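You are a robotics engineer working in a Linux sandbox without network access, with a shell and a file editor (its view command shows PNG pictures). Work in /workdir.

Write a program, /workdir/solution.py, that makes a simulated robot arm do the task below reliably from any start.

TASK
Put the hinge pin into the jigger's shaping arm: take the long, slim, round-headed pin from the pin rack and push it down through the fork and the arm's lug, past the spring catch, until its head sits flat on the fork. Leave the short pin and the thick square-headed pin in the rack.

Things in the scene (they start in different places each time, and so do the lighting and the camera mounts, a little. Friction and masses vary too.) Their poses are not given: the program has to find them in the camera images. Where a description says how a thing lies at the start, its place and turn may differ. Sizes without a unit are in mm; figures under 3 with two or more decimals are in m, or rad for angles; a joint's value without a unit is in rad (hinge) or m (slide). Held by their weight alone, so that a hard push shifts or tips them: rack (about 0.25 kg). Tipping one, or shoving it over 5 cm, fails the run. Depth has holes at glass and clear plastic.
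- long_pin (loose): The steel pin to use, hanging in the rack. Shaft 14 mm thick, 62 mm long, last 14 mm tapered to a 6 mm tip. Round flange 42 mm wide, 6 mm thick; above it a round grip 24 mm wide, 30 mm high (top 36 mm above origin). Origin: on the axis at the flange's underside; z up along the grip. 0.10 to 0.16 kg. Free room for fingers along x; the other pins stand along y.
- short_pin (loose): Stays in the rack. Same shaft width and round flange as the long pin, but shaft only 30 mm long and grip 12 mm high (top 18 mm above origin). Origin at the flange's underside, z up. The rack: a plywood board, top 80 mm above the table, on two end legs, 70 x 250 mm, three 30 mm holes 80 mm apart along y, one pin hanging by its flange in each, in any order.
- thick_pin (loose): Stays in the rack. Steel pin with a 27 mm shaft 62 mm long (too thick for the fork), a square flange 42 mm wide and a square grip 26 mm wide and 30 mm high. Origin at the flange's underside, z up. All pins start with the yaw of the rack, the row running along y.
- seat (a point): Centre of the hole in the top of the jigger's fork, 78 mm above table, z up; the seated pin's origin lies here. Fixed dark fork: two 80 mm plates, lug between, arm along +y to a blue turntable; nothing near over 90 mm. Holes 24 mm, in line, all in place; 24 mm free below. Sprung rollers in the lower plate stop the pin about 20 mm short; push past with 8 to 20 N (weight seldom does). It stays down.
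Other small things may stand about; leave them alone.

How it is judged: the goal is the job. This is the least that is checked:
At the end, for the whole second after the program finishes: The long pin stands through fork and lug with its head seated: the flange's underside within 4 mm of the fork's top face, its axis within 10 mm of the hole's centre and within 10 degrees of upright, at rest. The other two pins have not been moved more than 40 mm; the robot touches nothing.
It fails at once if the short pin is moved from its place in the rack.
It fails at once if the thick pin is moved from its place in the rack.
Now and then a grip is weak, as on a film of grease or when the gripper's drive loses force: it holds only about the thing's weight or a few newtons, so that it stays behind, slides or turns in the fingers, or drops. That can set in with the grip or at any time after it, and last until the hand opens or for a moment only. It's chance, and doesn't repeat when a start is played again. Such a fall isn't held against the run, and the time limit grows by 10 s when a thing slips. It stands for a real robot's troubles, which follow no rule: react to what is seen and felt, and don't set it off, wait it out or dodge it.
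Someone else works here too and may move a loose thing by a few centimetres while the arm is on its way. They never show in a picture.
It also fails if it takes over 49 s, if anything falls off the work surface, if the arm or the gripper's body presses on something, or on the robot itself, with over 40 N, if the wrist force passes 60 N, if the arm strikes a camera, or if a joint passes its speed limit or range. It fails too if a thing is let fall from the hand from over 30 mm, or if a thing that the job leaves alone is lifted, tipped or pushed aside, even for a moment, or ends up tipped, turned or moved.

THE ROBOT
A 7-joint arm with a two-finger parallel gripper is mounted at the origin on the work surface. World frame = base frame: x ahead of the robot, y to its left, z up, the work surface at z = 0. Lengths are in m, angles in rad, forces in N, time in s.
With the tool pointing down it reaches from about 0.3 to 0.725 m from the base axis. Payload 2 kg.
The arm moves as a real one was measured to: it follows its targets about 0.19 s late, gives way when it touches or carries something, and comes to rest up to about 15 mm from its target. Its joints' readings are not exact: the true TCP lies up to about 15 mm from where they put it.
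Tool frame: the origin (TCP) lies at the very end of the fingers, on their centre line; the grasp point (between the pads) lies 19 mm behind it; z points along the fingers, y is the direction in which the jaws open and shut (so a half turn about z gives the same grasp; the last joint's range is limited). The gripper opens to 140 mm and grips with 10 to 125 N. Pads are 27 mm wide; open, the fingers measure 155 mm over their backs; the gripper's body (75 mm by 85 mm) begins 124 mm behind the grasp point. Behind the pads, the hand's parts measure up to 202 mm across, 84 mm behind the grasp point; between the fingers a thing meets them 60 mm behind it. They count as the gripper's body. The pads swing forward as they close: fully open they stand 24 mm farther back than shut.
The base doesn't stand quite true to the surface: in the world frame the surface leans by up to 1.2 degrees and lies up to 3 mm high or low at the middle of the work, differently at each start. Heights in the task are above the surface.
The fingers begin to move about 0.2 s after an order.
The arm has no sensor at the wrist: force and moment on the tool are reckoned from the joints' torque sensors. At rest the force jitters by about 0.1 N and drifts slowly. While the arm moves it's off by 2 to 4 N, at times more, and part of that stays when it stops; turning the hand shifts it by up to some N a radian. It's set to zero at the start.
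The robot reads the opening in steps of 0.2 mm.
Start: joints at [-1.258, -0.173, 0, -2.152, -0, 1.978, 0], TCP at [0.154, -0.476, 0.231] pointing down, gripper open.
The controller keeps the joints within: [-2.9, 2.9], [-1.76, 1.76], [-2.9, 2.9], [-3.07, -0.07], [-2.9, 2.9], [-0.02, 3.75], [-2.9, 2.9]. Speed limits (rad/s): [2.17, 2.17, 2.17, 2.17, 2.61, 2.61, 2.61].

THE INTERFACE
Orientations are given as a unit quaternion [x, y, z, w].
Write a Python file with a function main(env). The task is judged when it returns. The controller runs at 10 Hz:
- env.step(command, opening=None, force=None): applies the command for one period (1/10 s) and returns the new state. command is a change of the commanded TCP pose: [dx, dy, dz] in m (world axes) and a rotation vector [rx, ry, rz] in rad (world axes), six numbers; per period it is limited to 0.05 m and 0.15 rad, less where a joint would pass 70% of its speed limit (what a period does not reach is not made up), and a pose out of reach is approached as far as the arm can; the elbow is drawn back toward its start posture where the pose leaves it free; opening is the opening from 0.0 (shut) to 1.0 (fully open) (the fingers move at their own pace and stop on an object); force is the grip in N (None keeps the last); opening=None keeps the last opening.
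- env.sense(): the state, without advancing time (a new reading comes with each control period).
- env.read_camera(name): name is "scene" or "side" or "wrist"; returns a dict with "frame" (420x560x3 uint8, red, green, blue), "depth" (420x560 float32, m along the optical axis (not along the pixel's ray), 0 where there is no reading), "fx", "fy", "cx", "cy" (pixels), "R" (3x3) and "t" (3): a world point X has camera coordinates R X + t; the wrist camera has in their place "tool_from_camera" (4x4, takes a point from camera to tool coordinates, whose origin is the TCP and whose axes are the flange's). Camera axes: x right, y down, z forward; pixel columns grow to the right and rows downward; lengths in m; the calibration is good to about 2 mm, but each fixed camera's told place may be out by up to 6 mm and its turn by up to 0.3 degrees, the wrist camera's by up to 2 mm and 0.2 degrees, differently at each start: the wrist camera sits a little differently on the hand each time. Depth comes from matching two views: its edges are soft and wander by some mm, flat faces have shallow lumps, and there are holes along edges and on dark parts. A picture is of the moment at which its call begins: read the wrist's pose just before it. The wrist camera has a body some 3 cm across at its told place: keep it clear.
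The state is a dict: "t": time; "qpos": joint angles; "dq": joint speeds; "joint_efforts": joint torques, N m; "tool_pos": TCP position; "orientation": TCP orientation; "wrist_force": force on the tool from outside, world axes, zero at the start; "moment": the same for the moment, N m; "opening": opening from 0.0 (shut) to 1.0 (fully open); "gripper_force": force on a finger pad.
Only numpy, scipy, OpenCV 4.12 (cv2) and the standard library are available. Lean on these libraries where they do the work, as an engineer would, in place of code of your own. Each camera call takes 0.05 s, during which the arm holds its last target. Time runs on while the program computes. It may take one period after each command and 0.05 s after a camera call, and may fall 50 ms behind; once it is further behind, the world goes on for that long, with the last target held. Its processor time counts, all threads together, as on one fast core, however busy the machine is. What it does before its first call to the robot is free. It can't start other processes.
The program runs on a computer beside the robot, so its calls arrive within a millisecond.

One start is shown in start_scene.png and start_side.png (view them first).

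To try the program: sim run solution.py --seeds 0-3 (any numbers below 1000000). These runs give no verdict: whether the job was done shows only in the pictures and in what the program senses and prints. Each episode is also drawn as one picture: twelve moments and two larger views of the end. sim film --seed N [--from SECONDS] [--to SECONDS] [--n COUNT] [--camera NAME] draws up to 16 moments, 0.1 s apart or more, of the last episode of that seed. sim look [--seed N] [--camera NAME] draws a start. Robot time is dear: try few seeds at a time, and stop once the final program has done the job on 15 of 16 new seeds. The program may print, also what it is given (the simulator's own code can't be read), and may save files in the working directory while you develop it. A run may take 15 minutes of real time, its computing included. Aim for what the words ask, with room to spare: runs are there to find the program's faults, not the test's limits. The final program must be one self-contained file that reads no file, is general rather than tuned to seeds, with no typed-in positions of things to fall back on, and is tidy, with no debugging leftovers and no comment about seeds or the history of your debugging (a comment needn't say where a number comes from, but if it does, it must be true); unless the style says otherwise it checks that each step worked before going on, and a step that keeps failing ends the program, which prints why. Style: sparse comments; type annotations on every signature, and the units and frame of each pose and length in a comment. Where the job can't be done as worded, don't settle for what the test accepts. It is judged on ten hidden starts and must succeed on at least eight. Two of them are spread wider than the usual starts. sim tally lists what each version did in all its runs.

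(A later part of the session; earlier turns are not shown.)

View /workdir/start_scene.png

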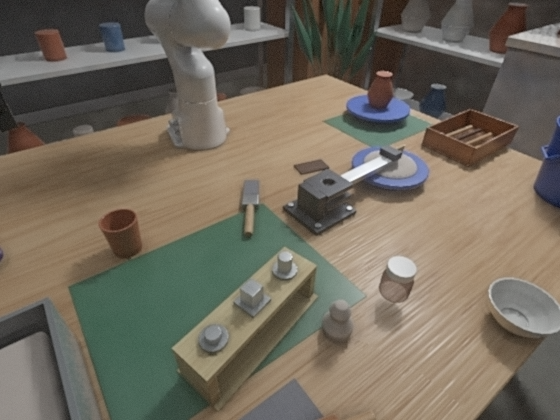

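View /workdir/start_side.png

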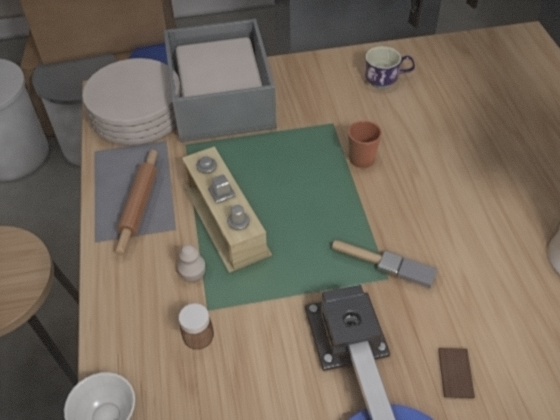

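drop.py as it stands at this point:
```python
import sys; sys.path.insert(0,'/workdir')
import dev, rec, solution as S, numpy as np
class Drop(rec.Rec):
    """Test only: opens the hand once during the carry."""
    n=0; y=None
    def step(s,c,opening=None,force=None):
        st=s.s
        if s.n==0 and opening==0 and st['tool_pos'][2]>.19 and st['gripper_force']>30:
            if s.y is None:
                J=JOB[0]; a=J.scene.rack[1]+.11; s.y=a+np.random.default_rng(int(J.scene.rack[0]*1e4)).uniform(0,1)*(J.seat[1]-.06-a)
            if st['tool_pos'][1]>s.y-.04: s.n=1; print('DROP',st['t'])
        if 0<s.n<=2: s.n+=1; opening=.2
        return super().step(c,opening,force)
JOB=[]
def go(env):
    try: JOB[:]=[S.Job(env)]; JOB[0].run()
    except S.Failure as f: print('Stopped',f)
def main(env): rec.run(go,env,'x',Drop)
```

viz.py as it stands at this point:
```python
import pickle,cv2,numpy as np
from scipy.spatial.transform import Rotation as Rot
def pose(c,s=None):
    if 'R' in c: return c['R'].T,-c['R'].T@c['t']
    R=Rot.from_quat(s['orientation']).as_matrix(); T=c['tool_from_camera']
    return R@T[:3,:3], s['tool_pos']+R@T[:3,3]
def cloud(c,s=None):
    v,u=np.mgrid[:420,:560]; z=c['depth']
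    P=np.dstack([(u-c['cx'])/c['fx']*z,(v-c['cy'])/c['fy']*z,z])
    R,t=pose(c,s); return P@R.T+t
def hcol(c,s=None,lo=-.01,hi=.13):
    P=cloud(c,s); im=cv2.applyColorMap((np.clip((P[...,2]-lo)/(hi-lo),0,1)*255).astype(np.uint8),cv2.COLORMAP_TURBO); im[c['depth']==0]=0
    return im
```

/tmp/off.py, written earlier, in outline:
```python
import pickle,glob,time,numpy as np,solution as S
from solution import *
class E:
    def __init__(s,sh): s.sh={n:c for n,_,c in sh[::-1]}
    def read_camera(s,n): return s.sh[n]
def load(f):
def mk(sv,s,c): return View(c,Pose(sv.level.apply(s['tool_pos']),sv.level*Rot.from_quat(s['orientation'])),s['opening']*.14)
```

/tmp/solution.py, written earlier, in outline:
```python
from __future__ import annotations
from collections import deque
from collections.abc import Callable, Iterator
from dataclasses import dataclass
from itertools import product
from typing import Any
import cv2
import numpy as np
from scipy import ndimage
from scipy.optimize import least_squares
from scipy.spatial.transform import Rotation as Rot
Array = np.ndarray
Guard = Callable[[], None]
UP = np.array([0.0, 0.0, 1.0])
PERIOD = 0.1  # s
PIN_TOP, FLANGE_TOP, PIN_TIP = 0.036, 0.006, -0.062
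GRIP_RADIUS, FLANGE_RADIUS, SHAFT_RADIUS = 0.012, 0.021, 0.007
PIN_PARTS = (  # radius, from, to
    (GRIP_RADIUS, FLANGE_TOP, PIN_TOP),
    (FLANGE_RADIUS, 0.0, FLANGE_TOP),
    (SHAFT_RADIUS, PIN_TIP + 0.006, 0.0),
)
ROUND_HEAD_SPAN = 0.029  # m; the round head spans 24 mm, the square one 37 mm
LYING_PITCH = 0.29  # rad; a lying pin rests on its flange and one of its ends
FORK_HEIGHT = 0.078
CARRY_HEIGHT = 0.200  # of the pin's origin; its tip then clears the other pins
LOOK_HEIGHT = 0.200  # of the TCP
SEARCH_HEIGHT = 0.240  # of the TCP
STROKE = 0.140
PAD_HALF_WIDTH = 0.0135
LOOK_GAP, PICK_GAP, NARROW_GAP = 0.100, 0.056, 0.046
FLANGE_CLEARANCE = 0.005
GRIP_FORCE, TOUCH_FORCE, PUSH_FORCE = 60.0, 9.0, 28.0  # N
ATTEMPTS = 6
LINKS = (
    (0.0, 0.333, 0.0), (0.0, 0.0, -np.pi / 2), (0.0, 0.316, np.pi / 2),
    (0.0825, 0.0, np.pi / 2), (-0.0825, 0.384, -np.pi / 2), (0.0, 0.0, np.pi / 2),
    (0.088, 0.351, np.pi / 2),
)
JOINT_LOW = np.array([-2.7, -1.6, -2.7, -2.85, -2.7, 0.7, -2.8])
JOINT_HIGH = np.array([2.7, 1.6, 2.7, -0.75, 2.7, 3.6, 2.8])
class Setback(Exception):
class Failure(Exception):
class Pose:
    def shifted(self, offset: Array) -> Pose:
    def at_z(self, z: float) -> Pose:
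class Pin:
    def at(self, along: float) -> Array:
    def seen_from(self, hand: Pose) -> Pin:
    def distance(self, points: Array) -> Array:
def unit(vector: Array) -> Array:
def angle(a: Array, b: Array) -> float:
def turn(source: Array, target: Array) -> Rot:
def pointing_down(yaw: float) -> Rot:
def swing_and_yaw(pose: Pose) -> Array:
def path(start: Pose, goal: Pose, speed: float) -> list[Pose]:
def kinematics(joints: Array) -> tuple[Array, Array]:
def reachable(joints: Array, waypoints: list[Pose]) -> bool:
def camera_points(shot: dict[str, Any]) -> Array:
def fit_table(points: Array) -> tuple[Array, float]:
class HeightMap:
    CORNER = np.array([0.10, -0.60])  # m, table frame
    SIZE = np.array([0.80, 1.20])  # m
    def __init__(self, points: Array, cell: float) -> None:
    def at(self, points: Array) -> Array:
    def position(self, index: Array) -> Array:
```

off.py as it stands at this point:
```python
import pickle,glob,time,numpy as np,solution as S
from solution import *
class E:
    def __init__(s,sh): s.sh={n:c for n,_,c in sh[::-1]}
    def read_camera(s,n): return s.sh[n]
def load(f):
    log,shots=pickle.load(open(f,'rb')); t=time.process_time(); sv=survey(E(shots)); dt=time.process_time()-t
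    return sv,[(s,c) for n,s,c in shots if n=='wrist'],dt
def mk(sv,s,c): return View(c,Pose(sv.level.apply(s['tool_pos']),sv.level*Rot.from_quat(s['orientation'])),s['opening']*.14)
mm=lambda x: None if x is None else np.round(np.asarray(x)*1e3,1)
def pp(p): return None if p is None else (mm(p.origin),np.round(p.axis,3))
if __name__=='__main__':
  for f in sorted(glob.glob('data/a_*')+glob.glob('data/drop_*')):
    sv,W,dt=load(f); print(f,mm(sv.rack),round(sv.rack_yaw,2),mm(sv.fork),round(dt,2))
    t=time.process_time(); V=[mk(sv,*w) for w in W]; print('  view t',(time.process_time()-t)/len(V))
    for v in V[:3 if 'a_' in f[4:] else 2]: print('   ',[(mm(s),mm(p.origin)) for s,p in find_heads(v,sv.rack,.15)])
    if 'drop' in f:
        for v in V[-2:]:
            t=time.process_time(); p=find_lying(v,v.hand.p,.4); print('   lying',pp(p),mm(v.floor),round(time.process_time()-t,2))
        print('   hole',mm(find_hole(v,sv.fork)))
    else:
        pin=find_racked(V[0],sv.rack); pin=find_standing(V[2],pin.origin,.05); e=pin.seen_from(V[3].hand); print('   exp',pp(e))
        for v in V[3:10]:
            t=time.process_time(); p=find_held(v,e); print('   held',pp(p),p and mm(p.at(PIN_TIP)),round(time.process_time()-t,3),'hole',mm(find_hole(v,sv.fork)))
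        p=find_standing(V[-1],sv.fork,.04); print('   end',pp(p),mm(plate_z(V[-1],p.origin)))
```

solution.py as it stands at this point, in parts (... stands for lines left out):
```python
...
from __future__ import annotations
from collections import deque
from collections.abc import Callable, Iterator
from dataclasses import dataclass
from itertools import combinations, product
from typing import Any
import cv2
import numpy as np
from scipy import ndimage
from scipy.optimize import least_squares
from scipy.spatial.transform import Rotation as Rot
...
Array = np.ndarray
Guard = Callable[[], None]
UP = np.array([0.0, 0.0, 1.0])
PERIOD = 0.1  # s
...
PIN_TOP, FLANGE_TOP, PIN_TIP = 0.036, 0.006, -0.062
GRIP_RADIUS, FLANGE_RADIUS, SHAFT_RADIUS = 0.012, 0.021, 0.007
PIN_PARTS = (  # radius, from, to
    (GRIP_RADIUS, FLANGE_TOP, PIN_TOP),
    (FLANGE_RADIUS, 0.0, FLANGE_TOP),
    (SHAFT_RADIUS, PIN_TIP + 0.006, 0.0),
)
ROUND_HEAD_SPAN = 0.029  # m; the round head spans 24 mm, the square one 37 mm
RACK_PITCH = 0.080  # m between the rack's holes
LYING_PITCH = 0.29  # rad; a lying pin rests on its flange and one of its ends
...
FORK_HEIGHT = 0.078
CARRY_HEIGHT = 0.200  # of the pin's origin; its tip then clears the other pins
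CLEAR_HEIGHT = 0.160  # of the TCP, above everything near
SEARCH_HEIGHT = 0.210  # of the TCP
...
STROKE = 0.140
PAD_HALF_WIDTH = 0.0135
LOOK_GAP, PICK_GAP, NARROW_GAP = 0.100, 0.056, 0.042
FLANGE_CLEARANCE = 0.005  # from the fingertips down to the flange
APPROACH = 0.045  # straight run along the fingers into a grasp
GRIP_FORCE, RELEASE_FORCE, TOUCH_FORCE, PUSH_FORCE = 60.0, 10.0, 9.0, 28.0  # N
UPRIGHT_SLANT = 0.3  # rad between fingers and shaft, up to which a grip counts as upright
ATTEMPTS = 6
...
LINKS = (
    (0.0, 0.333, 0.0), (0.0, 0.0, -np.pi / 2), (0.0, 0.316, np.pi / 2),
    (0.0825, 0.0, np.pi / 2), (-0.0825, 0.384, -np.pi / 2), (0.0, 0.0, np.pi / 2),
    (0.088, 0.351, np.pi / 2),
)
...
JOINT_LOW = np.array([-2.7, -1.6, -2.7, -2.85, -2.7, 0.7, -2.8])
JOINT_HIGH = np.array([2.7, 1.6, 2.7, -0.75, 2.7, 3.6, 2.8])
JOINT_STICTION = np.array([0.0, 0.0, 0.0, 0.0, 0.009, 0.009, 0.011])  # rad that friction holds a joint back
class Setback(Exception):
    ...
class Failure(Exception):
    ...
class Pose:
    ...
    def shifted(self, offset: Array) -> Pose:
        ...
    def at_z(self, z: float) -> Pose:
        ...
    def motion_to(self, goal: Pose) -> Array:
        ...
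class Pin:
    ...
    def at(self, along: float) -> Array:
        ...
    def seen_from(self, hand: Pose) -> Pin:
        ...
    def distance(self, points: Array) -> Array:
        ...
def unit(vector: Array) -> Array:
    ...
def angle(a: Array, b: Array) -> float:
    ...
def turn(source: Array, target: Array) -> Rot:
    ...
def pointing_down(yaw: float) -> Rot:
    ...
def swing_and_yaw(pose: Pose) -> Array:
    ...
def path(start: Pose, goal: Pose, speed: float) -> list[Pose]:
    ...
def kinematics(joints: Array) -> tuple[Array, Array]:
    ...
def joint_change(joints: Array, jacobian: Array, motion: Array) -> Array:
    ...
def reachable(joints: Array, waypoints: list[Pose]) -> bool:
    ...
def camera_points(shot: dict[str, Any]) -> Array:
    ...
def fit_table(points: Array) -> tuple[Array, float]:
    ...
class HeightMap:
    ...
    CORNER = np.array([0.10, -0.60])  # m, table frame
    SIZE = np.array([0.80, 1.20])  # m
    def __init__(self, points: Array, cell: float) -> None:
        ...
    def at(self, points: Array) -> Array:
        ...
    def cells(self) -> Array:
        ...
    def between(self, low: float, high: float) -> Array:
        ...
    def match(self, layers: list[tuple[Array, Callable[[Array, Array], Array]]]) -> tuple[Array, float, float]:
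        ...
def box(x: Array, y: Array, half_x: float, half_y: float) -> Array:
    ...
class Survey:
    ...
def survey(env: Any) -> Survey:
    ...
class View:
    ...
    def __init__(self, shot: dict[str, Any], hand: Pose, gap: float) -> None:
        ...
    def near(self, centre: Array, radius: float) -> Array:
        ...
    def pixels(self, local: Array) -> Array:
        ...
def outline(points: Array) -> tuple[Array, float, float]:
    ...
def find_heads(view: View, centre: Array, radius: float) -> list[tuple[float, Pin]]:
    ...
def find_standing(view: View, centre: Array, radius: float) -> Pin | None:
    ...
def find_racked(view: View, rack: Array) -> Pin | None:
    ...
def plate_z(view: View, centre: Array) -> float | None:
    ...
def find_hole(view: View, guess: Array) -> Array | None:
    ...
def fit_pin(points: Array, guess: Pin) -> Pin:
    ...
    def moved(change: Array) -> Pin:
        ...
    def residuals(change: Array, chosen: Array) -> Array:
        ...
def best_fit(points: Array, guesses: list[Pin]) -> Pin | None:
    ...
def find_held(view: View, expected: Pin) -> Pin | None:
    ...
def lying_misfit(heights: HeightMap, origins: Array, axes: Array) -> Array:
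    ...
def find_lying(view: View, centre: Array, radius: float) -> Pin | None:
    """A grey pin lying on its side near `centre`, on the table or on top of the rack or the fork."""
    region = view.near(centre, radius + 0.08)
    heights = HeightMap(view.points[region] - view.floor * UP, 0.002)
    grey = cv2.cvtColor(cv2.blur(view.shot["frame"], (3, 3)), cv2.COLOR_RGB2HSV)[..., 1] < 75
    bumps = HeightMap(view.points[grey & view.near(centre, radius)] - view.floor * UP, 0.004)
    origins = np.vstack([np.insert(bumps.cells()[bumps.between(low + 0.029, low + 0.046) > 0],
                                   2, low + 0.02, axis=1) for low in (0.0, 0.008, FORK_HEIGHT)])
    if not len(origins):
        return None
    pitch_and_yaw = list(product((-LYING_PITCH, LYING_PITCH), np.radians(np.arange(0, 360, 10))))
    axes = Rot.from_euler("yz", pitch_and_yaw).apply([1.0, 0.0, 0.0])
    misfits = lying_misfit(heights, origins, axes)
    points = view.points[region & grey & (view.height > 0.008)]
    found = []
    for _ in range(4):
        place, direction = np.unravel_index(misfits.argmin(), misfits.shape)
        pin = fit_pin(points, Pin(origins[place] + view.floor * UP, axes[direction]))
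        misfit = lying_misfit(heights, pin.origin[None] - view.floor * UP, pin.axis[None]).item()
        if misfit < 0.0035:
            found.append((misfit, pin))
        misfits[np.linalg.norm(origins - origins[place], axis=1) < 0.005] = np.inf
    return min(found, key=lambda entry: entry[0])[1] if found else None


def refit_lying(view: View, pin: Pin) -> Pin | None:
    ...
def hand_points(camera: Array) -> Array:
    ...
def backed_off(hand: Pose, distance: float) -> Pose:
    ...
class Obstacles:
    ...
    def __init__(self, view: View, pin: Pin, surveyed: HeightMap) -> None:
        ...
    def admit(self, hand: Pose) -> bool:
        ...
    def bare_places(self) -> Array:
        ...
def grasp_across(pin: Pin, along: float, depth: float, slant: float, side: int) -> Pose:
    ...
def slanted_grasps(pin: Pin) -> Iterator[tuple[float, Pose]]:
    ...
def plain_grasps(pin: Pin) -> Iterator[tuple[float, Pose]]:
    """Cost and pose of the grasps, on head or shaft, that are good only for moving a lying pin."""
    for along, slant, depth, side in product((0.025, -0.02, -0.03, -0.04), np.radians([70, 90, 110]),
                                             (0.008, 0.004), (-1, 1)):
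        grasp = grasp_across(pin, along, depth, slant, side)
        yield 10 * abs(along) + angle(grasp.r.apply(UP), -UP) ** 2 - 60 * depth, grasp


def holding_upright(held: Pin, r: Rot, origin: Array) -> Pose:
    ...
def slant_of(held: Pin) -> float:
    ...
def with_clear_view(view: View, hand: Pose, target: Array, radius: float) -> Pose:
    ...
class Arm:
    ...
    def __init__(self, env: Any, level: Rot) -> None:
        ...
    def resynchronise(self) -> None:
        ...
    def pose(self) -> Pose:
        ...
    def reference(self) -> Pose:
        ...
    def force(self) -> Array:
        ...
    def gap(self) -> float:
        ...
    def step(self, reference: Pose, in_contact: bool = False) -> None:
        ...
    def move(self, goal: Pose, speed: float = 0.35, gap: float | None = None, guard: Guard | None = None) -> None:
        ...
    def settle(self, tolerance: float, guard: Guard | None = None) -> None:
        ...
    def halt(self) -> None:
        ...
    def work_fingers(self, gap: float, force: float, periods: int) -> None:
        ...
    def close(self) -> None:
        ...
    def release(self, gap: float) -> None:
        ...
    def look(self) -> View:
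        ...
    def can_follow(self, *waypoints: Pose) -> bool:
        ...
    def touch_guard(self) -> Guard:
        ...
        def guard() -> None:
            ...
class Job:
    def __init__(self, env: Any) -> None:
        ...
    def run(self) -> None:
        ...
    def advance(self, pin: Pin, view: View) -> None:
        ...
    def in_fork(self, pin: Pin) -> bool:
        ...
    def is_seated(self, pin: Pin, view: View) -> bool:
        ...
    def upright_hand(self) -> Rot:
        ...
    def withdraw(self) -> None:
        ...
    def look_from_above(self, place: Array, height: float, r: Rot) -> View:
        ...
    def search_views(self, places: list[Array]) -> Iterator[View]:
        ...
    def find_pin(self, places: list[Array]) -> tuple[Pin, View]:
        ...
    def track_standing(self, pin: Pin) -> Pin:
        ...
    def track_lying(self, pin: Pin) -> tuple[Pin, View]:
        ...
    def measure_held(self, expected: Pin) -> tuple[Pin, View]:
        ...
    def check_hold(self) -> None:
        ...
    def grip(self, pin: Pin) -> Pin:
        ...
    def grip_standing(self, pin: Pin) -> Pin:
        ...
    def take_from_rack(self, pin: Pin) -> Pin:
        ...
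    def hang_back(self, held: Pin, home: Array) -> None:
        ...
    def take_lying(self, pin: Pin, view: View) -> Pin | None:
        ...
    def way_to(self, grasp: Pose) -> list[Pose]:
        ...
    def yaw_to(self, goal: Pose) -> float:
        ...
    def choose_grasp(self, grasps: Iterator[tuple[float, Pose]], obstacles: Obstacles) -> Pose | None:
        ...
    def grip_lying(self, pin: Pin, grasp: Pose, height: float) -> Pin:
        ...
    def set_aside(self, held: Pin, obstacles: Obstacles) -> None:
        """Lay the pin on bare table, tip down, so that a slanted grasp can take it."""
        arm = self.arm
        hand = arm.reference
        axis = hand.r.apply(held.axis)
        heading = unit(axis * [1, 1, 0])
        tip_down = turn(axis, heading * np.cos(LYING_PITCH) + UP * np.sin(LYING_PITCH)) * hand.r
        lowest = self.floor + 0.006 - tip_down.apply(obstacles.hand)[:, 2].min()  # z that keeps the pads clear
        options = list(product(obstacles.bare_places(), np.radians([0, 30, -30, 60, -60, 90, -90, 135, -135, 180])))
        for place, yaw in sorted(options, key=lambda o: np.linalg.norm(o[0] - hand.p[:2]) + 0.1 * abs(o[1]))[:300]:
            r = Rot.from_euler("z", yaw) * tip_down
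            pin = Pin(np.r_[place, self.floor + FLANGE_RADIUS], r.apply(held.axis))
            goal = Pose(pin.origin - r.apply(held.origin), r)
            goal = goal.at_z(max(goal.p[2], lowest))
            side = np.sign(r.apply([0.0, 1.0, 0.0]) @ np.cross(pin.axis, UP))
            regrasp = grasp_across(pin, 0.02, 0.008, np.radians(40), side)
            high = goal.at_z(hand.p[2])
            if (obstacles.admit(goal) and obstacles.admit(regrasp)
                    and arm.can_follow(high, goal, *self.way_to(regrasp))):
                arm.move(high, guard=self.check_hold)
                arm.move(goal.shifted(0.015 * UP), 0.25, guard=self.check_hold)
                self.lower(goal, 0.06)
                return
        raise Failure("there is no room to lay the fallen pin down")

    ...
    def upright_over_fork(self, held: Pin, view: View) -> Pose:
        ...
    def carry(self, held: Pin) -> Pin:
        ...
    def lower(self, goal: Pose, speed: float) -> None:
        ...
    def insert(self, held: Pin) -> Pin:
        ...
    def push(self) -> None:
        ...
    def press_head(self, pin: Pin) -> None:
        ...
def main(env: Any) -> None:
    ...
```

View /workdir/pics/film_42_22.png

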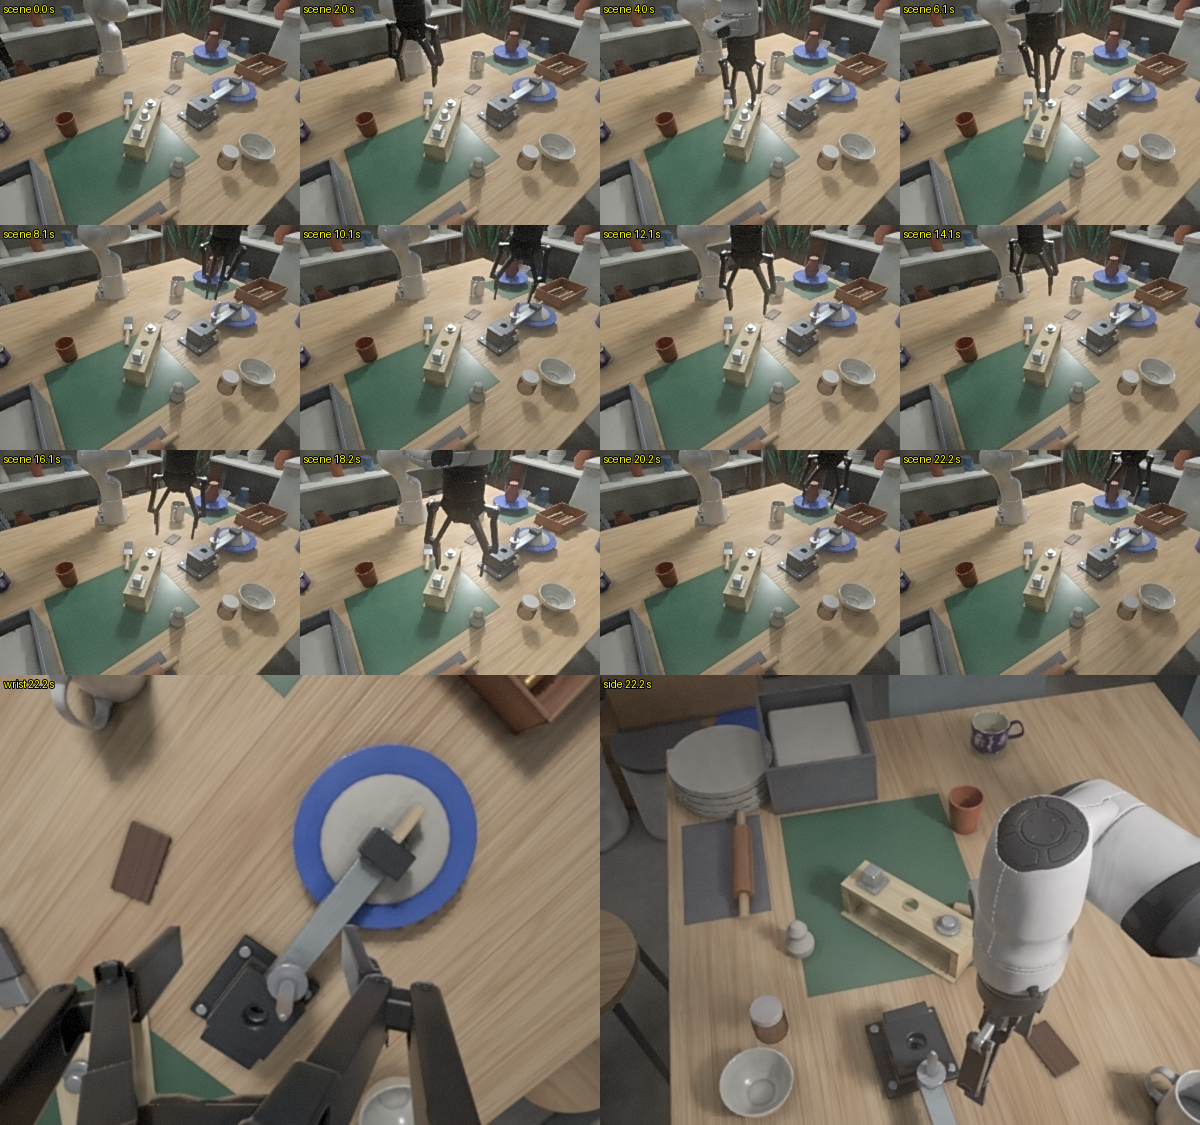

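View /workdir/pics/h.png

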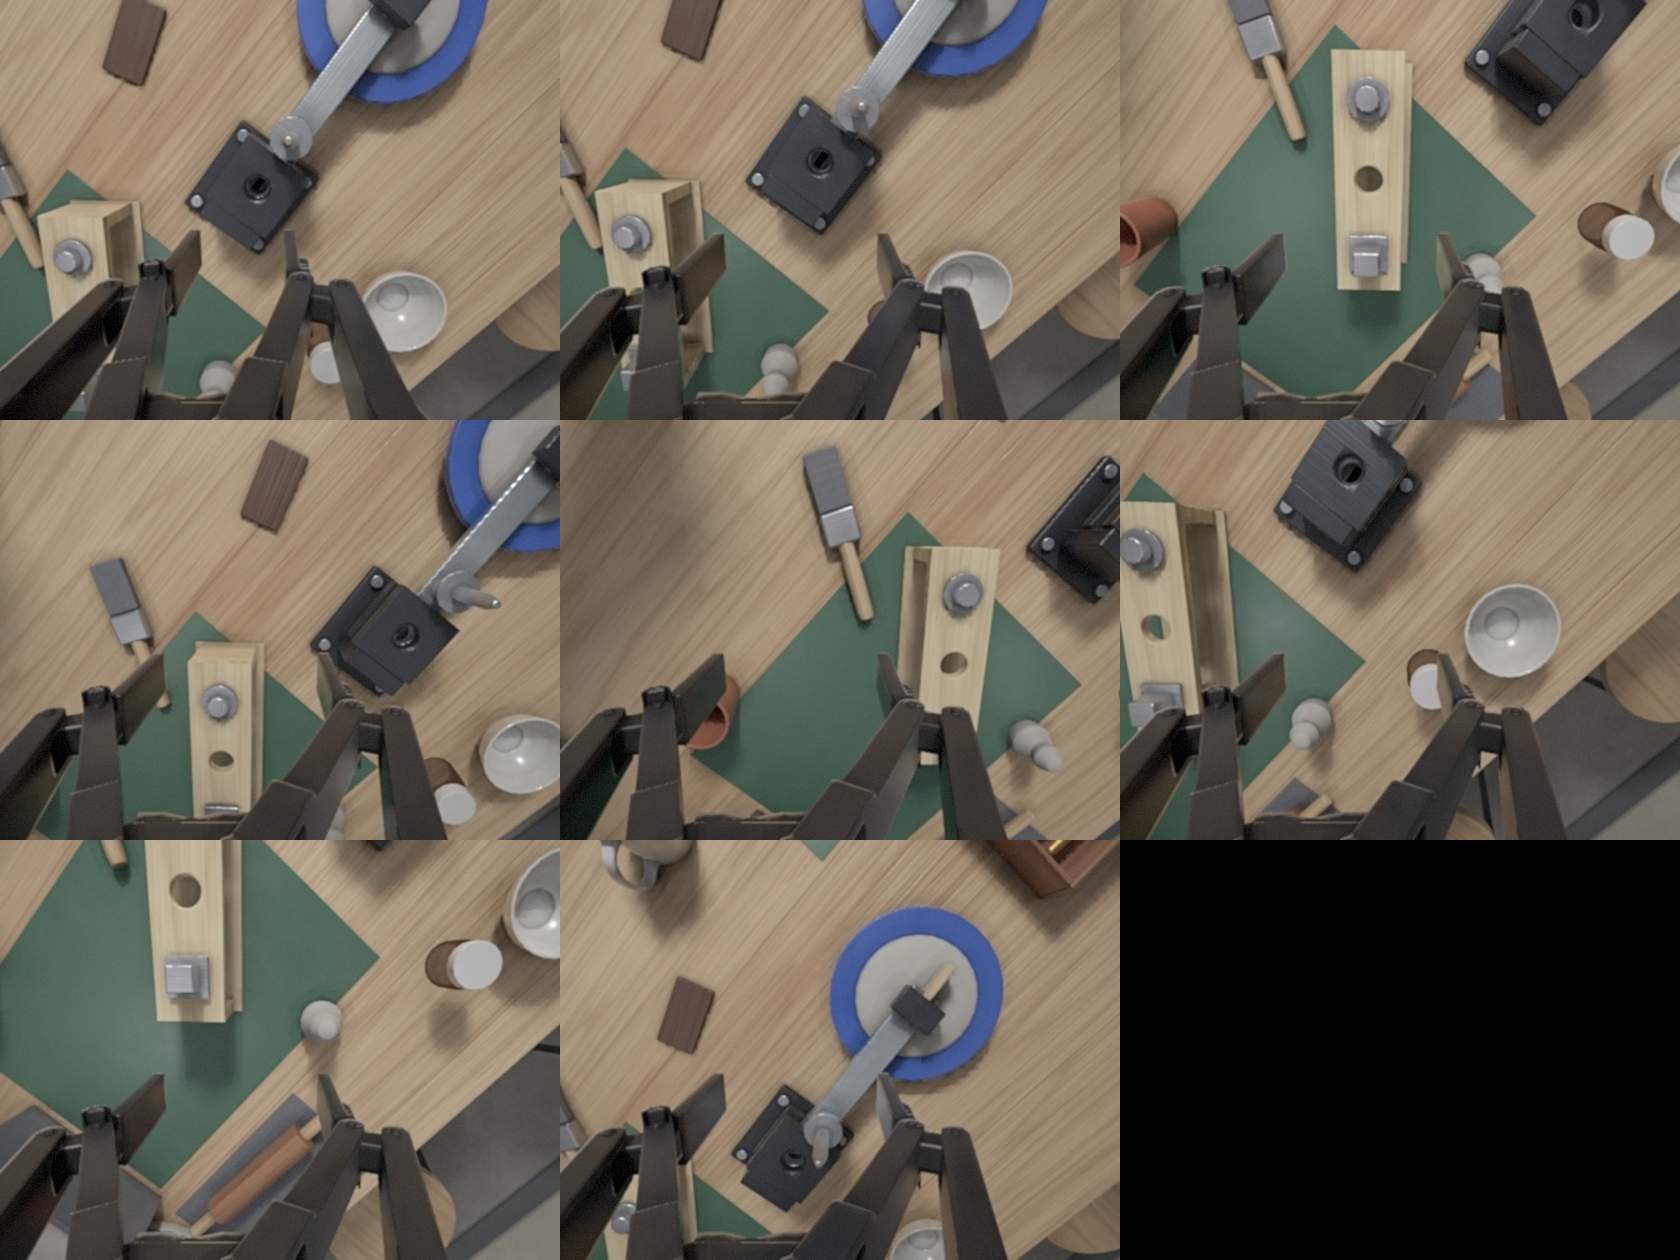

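```bash
cd /workdir; python3 - <<'E'
s=open('solution.py').read()
def rep(a,b):
    global s
    assert s.count(a)==1,(s.count(a),a); s=s.replace(a,b)
rep('''    for along, slant, depth, side in product((0.025, -0.02, -0.03, -0.04), np.radians([70, 90, 110]),
                                             (0.008, 0.004), (-1, 1)):
        grasp = grasp_across(pin, along, depth, slant, side)
        yield 10 * abs(along) + angle(grasp.r.apply(UP), -UP) ** 2 - 60 * depth, grasp
''','''    holds = (  # along the pin (m), depth (m), slant (degrees): the pads clear the table once it lies tip down
        (0.025, 0.007, 75), (0.025, 0.007, 90), (0.025, 0.007, 105), (0.032, 0.005, 90),
        (-0.018, 0.005, 75), (-0.018, 0.005, 90), (-0.028, 0.004, 75), (-0.028, 0.004, 85),
    )
    for (along, depth, slant), side in product(holds, (-1, 1)):
        grasp = grasp_across(pin, along, depth, np.radians(slant), side)
        yield angle(grasp.r.apply(UP), -UP) ** 2 - 60 * depth, grasp
''')
rep('''        tip_down = turn(axis, heading * np.cos(LYING_PITCH) + UP * np.sin(LYING_PITCH)) * hand.r
        lowest = self.floor + 0.006 - tip_down.apply(obstacles.hand)[:, 2].min()  # z that keeps the pads clear
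''','''        # The flange has to touch first: the least bounce rocks the pin back onto its head.
        pitch = LYING_PITCH - 0.05
        tip_down = turn(axis, heading * np.cos(pitch) + UP * np.sin(pitch)) * hand.r
''')
rep("            goal = goal.at_z(max(goal.p[2], lowest))\n","")
rep('''                arm.move(goal.shifted(0.015 * UP), 0.25, guard=self.check_hold)
                self.lower(goal, 0.06)
''','''                arm.move(goal.shifted(0.02 * UP), 0.25, guard=self.check_hold)
                self.lower(goal.shifted(-0.02 * UP), 0.05)
''')
rep("heading = unit(axis * [1, 1, 0])\n","heading = unit(axis * [1, 1, 0])\n")
open('solution.py','w').write(s)
E
sim run drop.py --seeds 22,23,24,27,28 | grep -v -e measure_held -e upright_over -e is_seated.F
```

```text
seed 22: ran (45.84 s, 0.99 s of it while the program computed)
  peaks (forces smoothed over 0.04 s; joint_speed as a share of its limit): {'wrist_N': 30.07, 'joint_speed': 0.58}
  printed:
      2.5 find_pin Pin[ 524.7 -137.3   84. ][0. 0. 1.]   g=0 e=[ 6.1 -1.3  3. ]
      5.2 grip Pin[ 1.5 -0.  11. ][-0.  0. -1.]  g=60 e=[ 0.1  0.5 -0.4]
    DROP 7.125
    Setback at 7.6 s: the pin has slipped out of the fingers.
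      8.6 withdraw   g=0 e=[ 1.1  2.9 -0.8]
      8.6 find_pin Pin[701.6 246.   24.9][-0.91 -0.28 -0.29]   g=0 e=[ 1.1  2.9 -0.8]
     10.1 choose_grasp   g=0 e=[ 1.9 -0.7  5.1]
     10.1 choose_grasp Pose[674.2 252.3  11.3][ 1. -2.  0. 31.]  g=0 e=[ 1.9 -0.7  5.1]
     15.2 grip Pin[ 24.8   0.  -11.6][-0.97  0.    0.26]  g=62 e=[-0.5 -0.3 -1.2]
     16.2 grip_lying Pin[ 24.8   0.  -11.6][-0.97  0.    0.26]  g=61 e=[-3.9 -1.2 19.2]
     19.6 lower   g=63 e=[-0.2  0.  -0.4]
     19.6 set_aside   g=63 e=[-0.2  0.  -0.4]
     21.8 withdraw   g=0 e=[-0.9 -1.2  5. ]
     21.8 find_pin Pin[463.7 208.9  22.6][-0.47 -0.84  0.27]   g=0 e=[-0.9 -1.2  5. ]
     23.3 choose_grasp Pose[452.6 192.8  20.4][ 30. -17.   0.  61.]  g=0 e=[ 0.9  3.1 -2.8]
     28.3 grip Pin[21.5 -0.   6.4][-0.66  0.   -0.75]  g=60 e=[-1.5  0.7  3.8]
     29.4 grip_lying Pin[21.5 -0.   6.4][-0.66  0.   -0.75]  g=60 e=[-9.1 -7.8 13.6]
     31.9 carry Pin[20.1 -0.2  6.3][-0.65  0.02 -0.76] [579.5 121.3  85.8] g=60 e=[-0.9  2.9  4.6]
     34.7 lower   g=60 e=[ 3.   1.6 -2.7]
     36.3 withdraw   g=0 e=[ 2.  -1.5  5.2]
     36.3 find_pin Pin[576.7 131.8  93.3][0. 0. 1.]   g=0 e=[ 2.  -1.5  5.2]
     42.9 push   g=2 e=[-0.6 -0.1 -1. ]
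     44.5 withdraw   g=0 e=[-3.5 -1.8 11.5]
     44.5 find_pin Pin[577.4 124.   81.9][0. 0. 1.]   g=0 e=[-3.5 -1.8 11.5]
     44.5 is_seated True [-2.2  2.8 -0.2] g=0 e=[-3.5 -1.8 11.5]
    The long pin is seated in the fork.
    saved x_20584
seed 23: ran (43.55 s, 0.95 s of it while the program computed)
  peaks (forces smoothed over 0.04 s; joint_speed as a share of its limit): {'wrist_N': 29.4, 'joint_speed': 0.44}
  printed:
      2.4 find_pin Pin[ 556.4 -337.6   82.4][0. 0. 1.]   g=0 e=[ 6.3 -3.9  2.9]
      5.7 grip Pin[0.1 0.  9.3][-0. -0. -1.]  g=60 e=[-1.1  0.2  0.8]
    DROP 7.9417
    Setback at 8.4 s: the pin has slipped out of the fingers.
      9.4 withdraw   g=0 e=[ 4.4  0.3 -1.9]
      9.4 find_pin Pin[405.   93.5  23.9][ 0.51 -0.86 -0.02]   g=0 e=[ 4.4  0.3 -1.9]
      9.4 choose_grasp   g=0 e=[ 4.4  0.3 -1.9]
      9.4 choose_grasp Pose[417.7  72.1  16.4][  1.   1.   0. -59.]  g=0 e=[ 4.4  0.3 -1.9]
     13.8 grip Pin[-24.5   0.   -7.2][ 1.    0.   -0.02]  g=61 e=[-1.7 -0.7  0.2]
     14.8 grip_lying Pin[-24.5   0.   -7.2][ 1.    0.   -0.02]  g=61 e=[-1.1  2.1 20.3]
     18.5 lower   g=61 e=[-0.5 -0.2 -0.3]
     18.5 set_aside   g=61 e=[-0.5 -0.2 -0.3]
     20.3 withdraw   g=0 e=[-1.3  1.3  6.2]
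     20.3 find_pin Pin[641.7 149.7  24.4][ 0.48 -0.83  0.27]   g=0 e=[-1.3  1.3  6.2]
     20.3 choose_grasp Pose[651.8 132.3  21.8][ 30.  17.   0. -60.]  g=0 e=[-1.3  1.3  6.2]
     25.4 grip Pin[-17.9   0.    9.8][ 0.64 -0.   -0.77]  g=61 e=[ 0.2  0.4 -1.5]
     26.5 grip_lying Pin[-17.9   0.    9.8][ 0.64 -0.   -0.77]  g=61 e=[ 4.7 -0.1 15.8]
     29.2 carry Pin[-18.2   0.1  10.7][ 0.64  0.   -0.77] [487.8  16.8  83.2] g=61 e=[5.  2.6 2.9]
     31.8 lower   g=61 e=[-2.7 -1.  -1. ]
     33.4 withdraw   g=0 e=[-2.3  0.9  4. ]
     35.1 find_pin Pin[486.9 -10.8  94.9][0. 0. 1.]   g=0 e=[ 1.6  1.5 -2.1]
     40.6 push   g=2 e=[-0.4 -0.8 -0.8]
     42.2 withdraw   g=0 e=[-2.9 -2.2 11.3]
     42.2 find_pin Pin[487.1   2.4  80. ][0. 0. 1.]   g=0 e=[-2.9 -2.2 11.3]
     42.2 is_seated True [ -0.7 -14.4  -0.6] g=0 e=[-2.9 -2.2 11.3]
    The long pin is seated in the fork.
    saved x_18056
seed 24: ran (31.92 s, 0.68 s of it while the program computed)
  peaks (forces smoothed over 0.04 s; joint_speed as a share of its limit): {'wrist_N': 29.78, 'joint_speed': 0.42}
  printed:
      2.3 find_pin Pin[ 455.8 -270.6   74.1][0. 0. 1.]   g=0 e=[ 8.7 -1.1 -1.3]
      5.1 grip Pin[-0.7  0.  11.4][-0.01  0.   -1.  ]  g=60 e=[-1.9  0.9 -1.1]
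    DROP 7.225
    Setback at 7.7 s: the pin has slipped out of the fingers.
      8.7 withdraw   g=0 e=[ 2.9  2.4 -1.4]
      8.7 find_pin Pin[ 287.9 -110.7   13.9][ 0.33 -0.91  0.26]   g=0 e=[ 2.9  2.4 -1.4]
     10.7 choose_grasp Pose[ 286.1 -129.1   11. ][ 42.  13.   0. -73.]  g=0 e=[-3.1 -3.3 -3.2]
     15.2 grip Pin[-15.   -0.   11.7][ 0.51  0.   -0.86]  g=60 e=[-0.3  0.7 -1. ]
     16.3 grip_lying Pin[-15.   -0.   11.7][ 0.51  0.   -0.86]  g=60 e=[-2.1 -0.9 19.4]
     19.1 carry Pin[-16.4   1.   12.6][ 0.51  0.04 -0.86] [594.9  85.5  75.5] g=60 e=[7.5 5.8 0.8]
     21.3 lower   g=60 e=[ 2.5 -0.4  0.1]
     22.9 withdraw   g=0 e=[-9.2 -2.6 -0.2]
     22.9 find_pin Pin[590.4  73.1  87.4][0. 0. 1.]   g=0 e=[-9.2 -2.6 -0.2]
     29.0 push   g=1 e=[-1.1 -0.4 -1. ]
     30.6 withdraw   g=0 e=[-3.6 -0.6  9.5]
     30.6 find_pin Pin[597.1  74.3  73.2][0. 0. 1.]   g=0 e=[-3.6 -0.6  9.5]
     30.6 is_seated True [  2.2 -11.2  -0.3] g=0 e=[-3.6 -0.6  9.5]
    The long pin is seated in the fork.
    saved x_24557
seed 27: ran (28.62 s, 0.82 s of it while the program computed)
  peaks (forces smoothed over 0.04 s; joint_speed as a share of its limit): {'wrist_N': 3.83, 'joint_speed': 0.51}
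  printed:
      2.7 find_pin Pin[ 667.  -175.7   74.4][0. 0. 1.]   g=0 e=[ 8.5 -2.1  3.5]
      5.8 grip Pin[ 2.8 -0.  11. ][ 0.  0. -1.]  g=60 e=[-0.5 -0.   0.6]
    DROP 7.925
    Setback at 8.4 s: the pin has slipped out of the fingers.
      9.4 withdraw   g=0 e=[-1.1  4.4 -1. ]
      9.4 find_pin Pin[505.5 225.2  13.8][ 0.75 -0.61  0.27]   g=0 e=[-1.1  4.4 -1. ]
      9.4 choose_grasp Pose[523.4 210.7  12. ][  9.  11.   0. 141.]  g=0 e=[-1.1  4.4 -1. ]
     16.6 grip Pin[22.   0.   5.2][-0.86 -0.   -0.5 ]  g=61 e=[ 0.3  0.7 -1.5]
     17.7 grip_lying Pin[22.   0.   5.2][-0.86 -0.   -0.5 ]  g=65 e=[-0.3 -1.3 19.4]
     20.2 carry Pin[22.6 -1.4  7.3][-0.84  0.02 -0.54] [563.5 109.3  76. ] g=65 e=[5.3 3.8 2.3]
     23.3 lower   g=65 e=[ 5.6  2.9 -0.3]
     25.0 withdraw   g=0 e=[-7.6 -2.2  5.6]
     27.3 find_pin Pin[563.6 101.7  72.9][0. 0. 1.]   g=0 e=[-0.5  1.9 -1.6]
     27.3 is_seated True [ 0.  -7.5 -0.2] g=0 e=[-0.5  1.9 -1.6]
    The long pin is seated in the fork.
    saved x_18833
seed 28: ran (24.84 s, 2.19 s of it while the program computed)
  peaks (forces smoothed over 0.04 s; joint_speed as a share of its limit): {'wrist_N': 4.66, 'joint_speed': 0.38}
  printed:
      2.3 find_pin Pin[ 527.6 -281.7   77.2][0. 0. 1.]   g=0 e=[ 5.6 -3.8  3.3]
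      5.1 grip Pin[ 0.5 -0.  11.7][ 0.01  0.   -1.  ]  g=60 e=[ 0.1 -1.3 -1.1]
    DROP 7.3167
    Setback at 7.8 s: the pin has slipped out of the fingers.
      8.8 withdraw   g=0 e=[ 1.9  3.1 -0.6]
    Stopped the long pin is nowhere to be seen
    saved x_24009
seed 22 drawn, picture: /workdir/pics/film_47_22.png
seed 23 drawn, picture: /workdir/pics/film_47_23.png
seed 24 drawn, picture: /workdir/pics/film_47_24.png
seed 27 drawn, picture: /workdir/pics/film_47_27.png
seed 28 drawn, picture: /workdir/pics/film_47_28.png
5 run
```

```bash
cd /workdir; python3 -c "
from viz import *
log,shots=pickle.load(open('data/x_24009.pkl','rb'))
w=[c['frame'][...,::-1] for n,s,c in shots if n=='wrist' and s['t']>8][:9]; w+=[w[0]*0]*(9-len(w))
cv2.imwrite('pics/h.png',np.vstack([np.hstack(w[i:i+3]) for i in (0,3,6)]))"
```

View /workdir/pics/h.png

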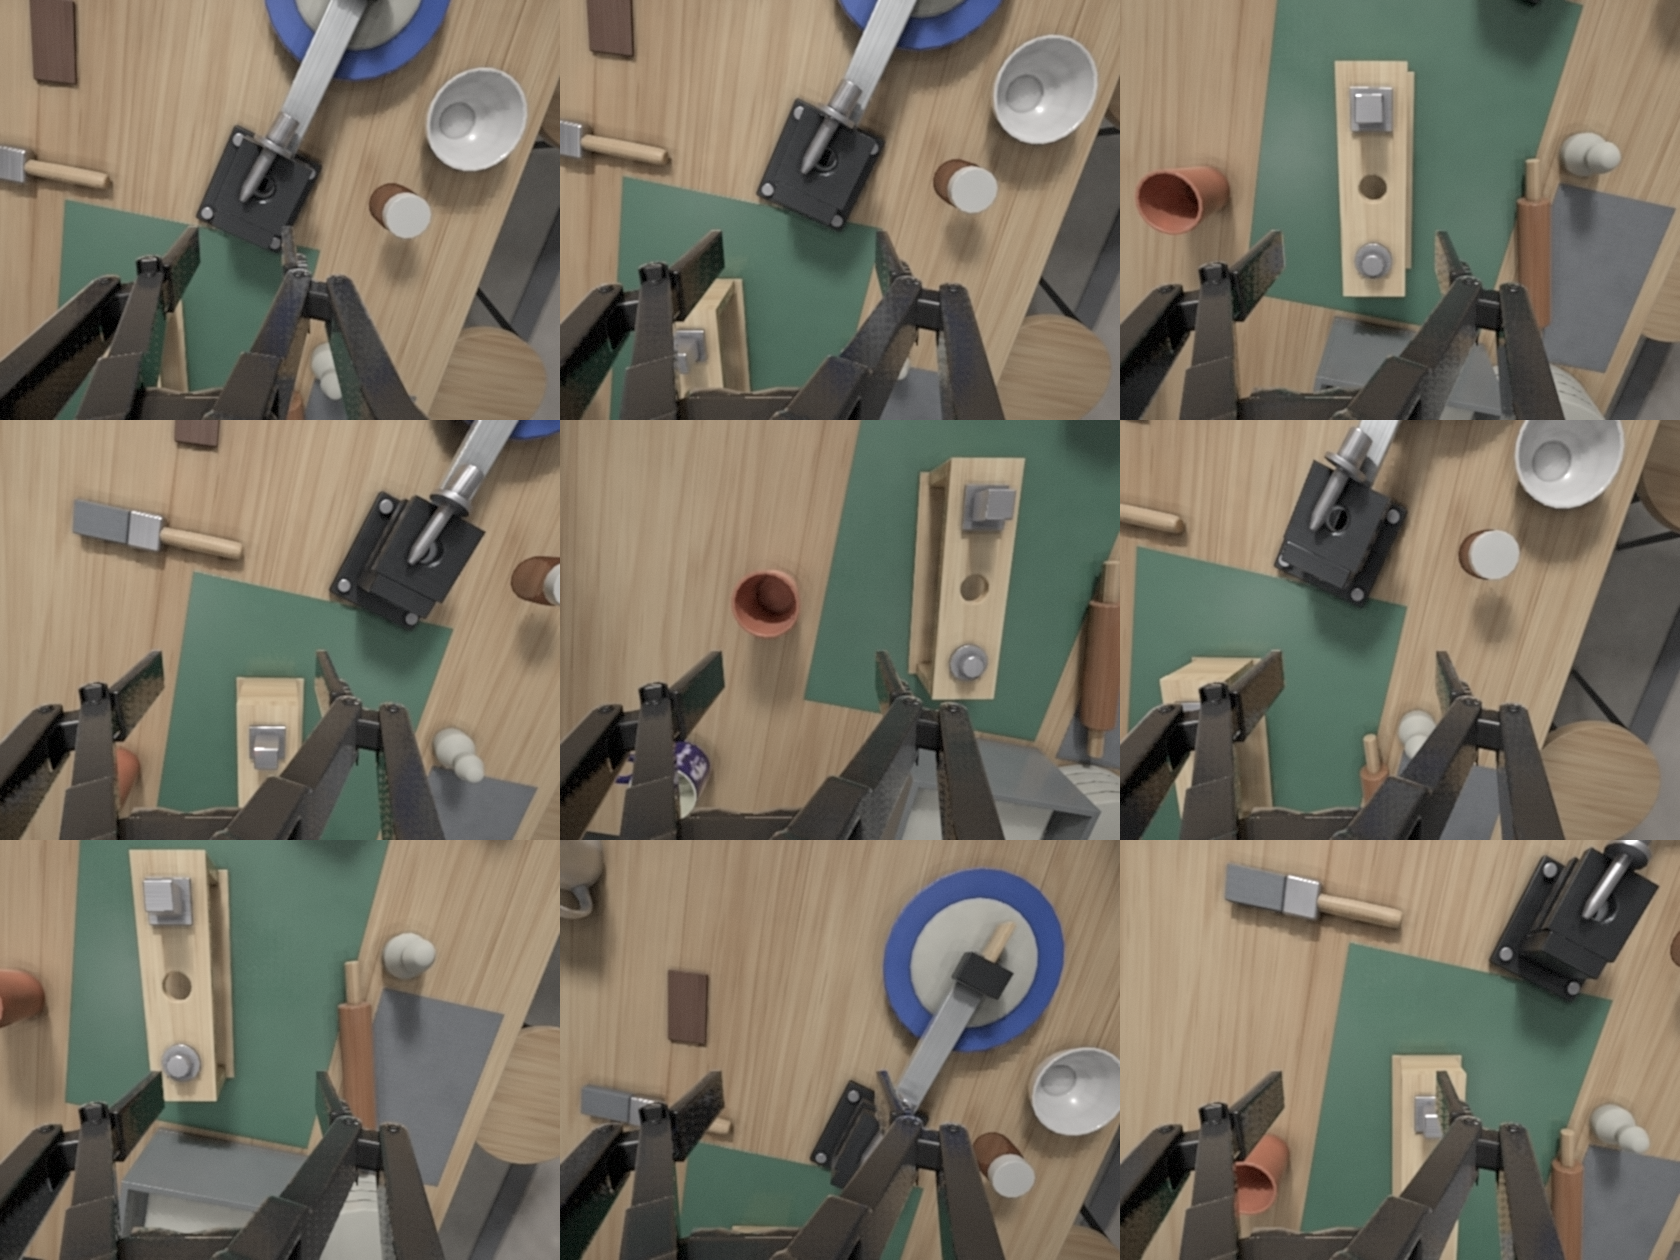

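```bash
cd /workdir; python3 - <<'E'
s=open('solution.py').read()
def rep(a,b):
    global s
    assert s.count(a)==1,(s.count(a),a); s=s.replace(a,b)
rep('''    origins = np.vstack([np.insert(bumps.cells()[bumps.between(low + 0.029, low + 0.046) > 0],
                                   2, low + 0.02, axis=1) for low in (0.0, 0.008, FORK_HEIGHT)])
''','''    cells = bumps.cells()
    origins = np.vstack([np.insert(cells[bumps.between(height + 0.012, height + 0.024) > 0], 2, height, axis=1)
                         for height in np.arange(0.02, 0.101, 0.008)])
''')
rep("product((-LYING_PITCH, LYING_PITCH), np.radians","product((-LYING_PITCH, 0.0, LYING_PITCH), np.radians")
rep("on the table or on top of the rack or the fork.","on the table or on top of something.")
open('solution.py','w').write(s)
E
cat > off4.py <<'E'
from off import *
import solution as S
for f in sorted(glob.glob('data/drop_*')+glob.glob('data/x_*')+glob.glob('data/r_2[15]*')):
    sv,W,dt=load(f); print(f)
    W=W[-2:] if 'drop' in f else W[1:2] if 'r_' in f else [w for w in W if w[0]['t']>8 and w[0]['opening']>.3][:3]
    for w in W:
        v=mk(sv,*w); t=time.process_time(); p=find_lying(v,v.hand.p,.35); print('   ',round(w[0]['t'],1),pp(p),round(time.process_time()-t,2))
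E
sed 's/^        if misfit < 0.0035/        print(round(misfit*1e3,1),end=" ")\n&/' solution.py > /tmp/solution.py; cp off.py off4.py /tmp; OMP_NUM_THREADS=1 python3 /tmp/off4.py
```

```text
data/drop_19466.pkl
2.2 3.6 2.2 6.6     11.1 (array([438.3, -62.7,  21.9]), array([0.811, 0.516, 0.277])) 0.64
2.6 2.5 2.5 7.3     11.7 (array([438. , -62.4,  21.7]), array([0.808, 0.517, 0.283])) 0.66
data/drop_22771.pkl
2.0 5.4 5.7 5.1     10.3 (array([407.8,  25.4,  10.6]), array([ 0.487,  0.824, -0.289])) 0.68
2.1 6.0 6.2 5.0     11.0 (array([408.1,  24.7,  10.7]), array([ 0.506,  0.817, -0.278])) 0.67
data/drop_22950.pkl
1.6 1.7 7.4 7.1     11.0 (array([ 398.7, -174.2,   25.5]), array([0.701, 0.667, 0.253])) 0.72
1.8 1.7 1.6 1.7     11.6 (array([ 399.2, -174.6,   26. ]), array([0.684, 0.679, 0.267])) 0.69
data/drop_25062.pkl
2.6 6.2 6.3 6.2     11.2 (array([548.8, -55. ,  19.9]), array([ 0.947,  0.161, -0.279])) 0.63
2.8 7.0 6.6 5.5     11.8 (array([548.1, -54.8,  20. ]), array([ 0.942,  0.192, -0.276])) 0.64
data/drop_25354.pkl
1.1 5.6 5.6 5.3     11.4 (array([410.9, 115.1,  22.5]), array([ 0.313,  0.907, -0.283])) 0.63
1.4 1.4 7.1 5.3     12.1 (array([410.4, 114.9,  22.5]), array([ 0.309,  0.907, -0.285])) 0.64
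data/drop_25685.pkl
1.0 2.4 2.8 7.4     11.3 (array([373.5, 294.8,  32.6]), array([ 0.959, -0.053,  0.278])) 0.57
3.2 1.6 1.6 1.6     11.9 (array([373.6, 295.3,  32.6]), array([ 0.959, -0.047,  0.28 ])) 0.51
data/r_21389.pkl
4.9 5.2 4.8 5.7     2.4 None 0.48
data/r_21517.pkl
5.5 9.0 4.7 4.6     2.4 None 0.68
data/r_25762.pkl
4.8 4.9 4.7 6.0     2.4 None 0.63
data/x_18056.pkl
1.0 1.1 1.1 5.7     9.4 (array([405.1,  93.4,  23.8]), array([ 0.508, -0.861, -0.021])) 0.42
4.7 7.6 7.8 6.4     33.4 None 0.6
4.3 6.1 3.5 6.1     35.1 None 0.56
data/x_18162.pkl
1.8 1.8 6.7 6.2     8.7 (array([351.7, 118.6,  35.1]), array([0.872, 0.326, 0.365])) 0.45
1.2 2.9 5.7 2.2     10.3 (array([349.5, 119.2,  35.2]), array([0.875, 0.329, 0.356])) 0.38
1.3 2.4 5.7 2.4     10.3 (array([350.3, 119.1,  35.1]), array([0.869, 0.335, 0.364])) 0.36
data/x_18833.pkl
1.1 1.1 1.0 1.1     9.4 (array([505.5, 225.2,  13.9]), array([ 0.743, -0.612,  0.269])) 0.53
5.9 5.3 6.9 5.7     25.0 None 0.61
6.3 5.4 5.5 4.8     27.3 None 0.6
data/x_20584.pkl
0.9 0.9 5.5 4.4     8.6 (array([701.5, 246. ,  24.8]), array([-0.915, -0.281, -0.291])) 0.65
1.2 4.5 4.9 5.6     10.1 (array([693.2, 263.5,  25.3]), array([-0.816, -0.502, -0.285])) 0.48
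1.4 7.3 1.3 6.5     10.1 (array([692.9, 263.5,  25.2]), array([-0.821, -0.491, -0.29 ])) 0.51
data/x_22493.pkl
7.1 7.3 6.4 7.4     9.0 None 0.61
5.7 6.0 5.9 6.4     10.0 None 0.48
1.5 1.5 1.5 1.6     11.9 (array([ 552.9, -128. ,   20. ]), array([-0.047,  0.96 ,  0.275])) 0.74
data/x_22771.pkl
2.2 6.5 1.7 5.8     8.3 (array([325. , 131.8,  17.2]), array([ 0.277, -0.921,  0.273])) 0.57
1.0 1.1 6.7 1.0     9.8 (array([318.9, 137.6,  16.1]), array([ 0.202, -0.939,  0.278])) 0.47
1.1 1.0 1.1 1.0     9.9 (array([318.9, 138. ,  16.1]), array([ 0.21, -0.94,  0.27])) 0.43
data/x_22950.pkl
0.7 0.8 0.7 0.9     8.4 (array([491.9, 186.6,  27. ]), array([-0.797, -0.539,  0.271])) 0.51
1.2 1.2 1.2 1.1     9.8 (array([486.5, 199.9,  27. ]), array([-0.885, -0.376,  0.275])) 0.45
1.4 1.2 1.2 1.3     9.8 (array([486.5, 199.9,  26.9]), array([-0.885, -0.376,  0.273])) 0.49
data/x_24009.pkl
1.1 1.0 1.1 5.3     8.8 (array([632.5,  85.6,  82.6]), array([ 0.331,  0.944, -0.015])) 0.55
0.9 1.0 0.9 0.9     9.8 (array([632.2,  86.3,  82.5]), array([ 0.328,  0.945, -0.011])) 0.48
4.8 4.9 4.9 7.4     11.7 None 0.66
data/x_24557.pkl
1.1 1.2 1.1 5.7     8.7 (array([ 288. , -110.8,   13.9]), array([ 0.331, -0.907,  0.261])) 0.45
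1.2 1.3 1.2 1.2     10.7 (array([ 280.6, -111.5,   13.9]), array([ 0.284, -0.919,  0.274])) 0.47
0.9 0.9 1.7 0.9     10.7 (array([ 280.6, -111.6,   14. ]), array([ 0.286, -0.916,  0.281])) 0.4
data/x_25354.pkl
5.2 7.6 7.1 6.1     8.6 None 0.47
1.1 1.4 1.2 1.1     12.9 (array([391.7, 270.9,  21.1]), array([ 0.702, -0.657,  0.274])) 0.51
1.7 1.7 1.7 3.5     14.3 (array([391.9, 273.6,  20.6]), array([ 0.707, -0.649,  0.281])) 0.57
data/x_25685.pkl
1.3 1.2 1.3 2.5     9.2 (array([399.7, 234.2,  32.5]), array([ 0.817, -0.51 ,  0.268])) 0.6
data/x_28374.pkl
1.2 1.1 1.2 5.9     8.4 (array([355. ,  15.1,  11.8]), array([ 0.962, -0.002,  0.271])) 0.53
1.7 2.4 2.4 6.0     10.2 (array([353.4,  16.6,  12.6]), array([ 0.964, -0.004,  0.267])) 0.33
1.2 2.5 2.5 1.2     10.2 (array([353.8,  16.5,  12.5]), array([0.963, 0.007, 0.27 ])) 0.35
data/x_28431.pkl
1.1 1.2 4.0 1.1     8.6 (array([330.1, 159.7,  31.6]), array([ 0.77 , -0.574,  0.278])) 0.54
1.0 1.0 1.0 2.0     10.0 (array([330. , 162.6,  31.5]), array([ 0.772, -0.578,  0.262])) 0.59
0.9 0.9 0.8 7.8     10.0 (array([330.7, 162.2,  31.5]), array([ 0.778, -0.571,  0.262])) 0.62
```

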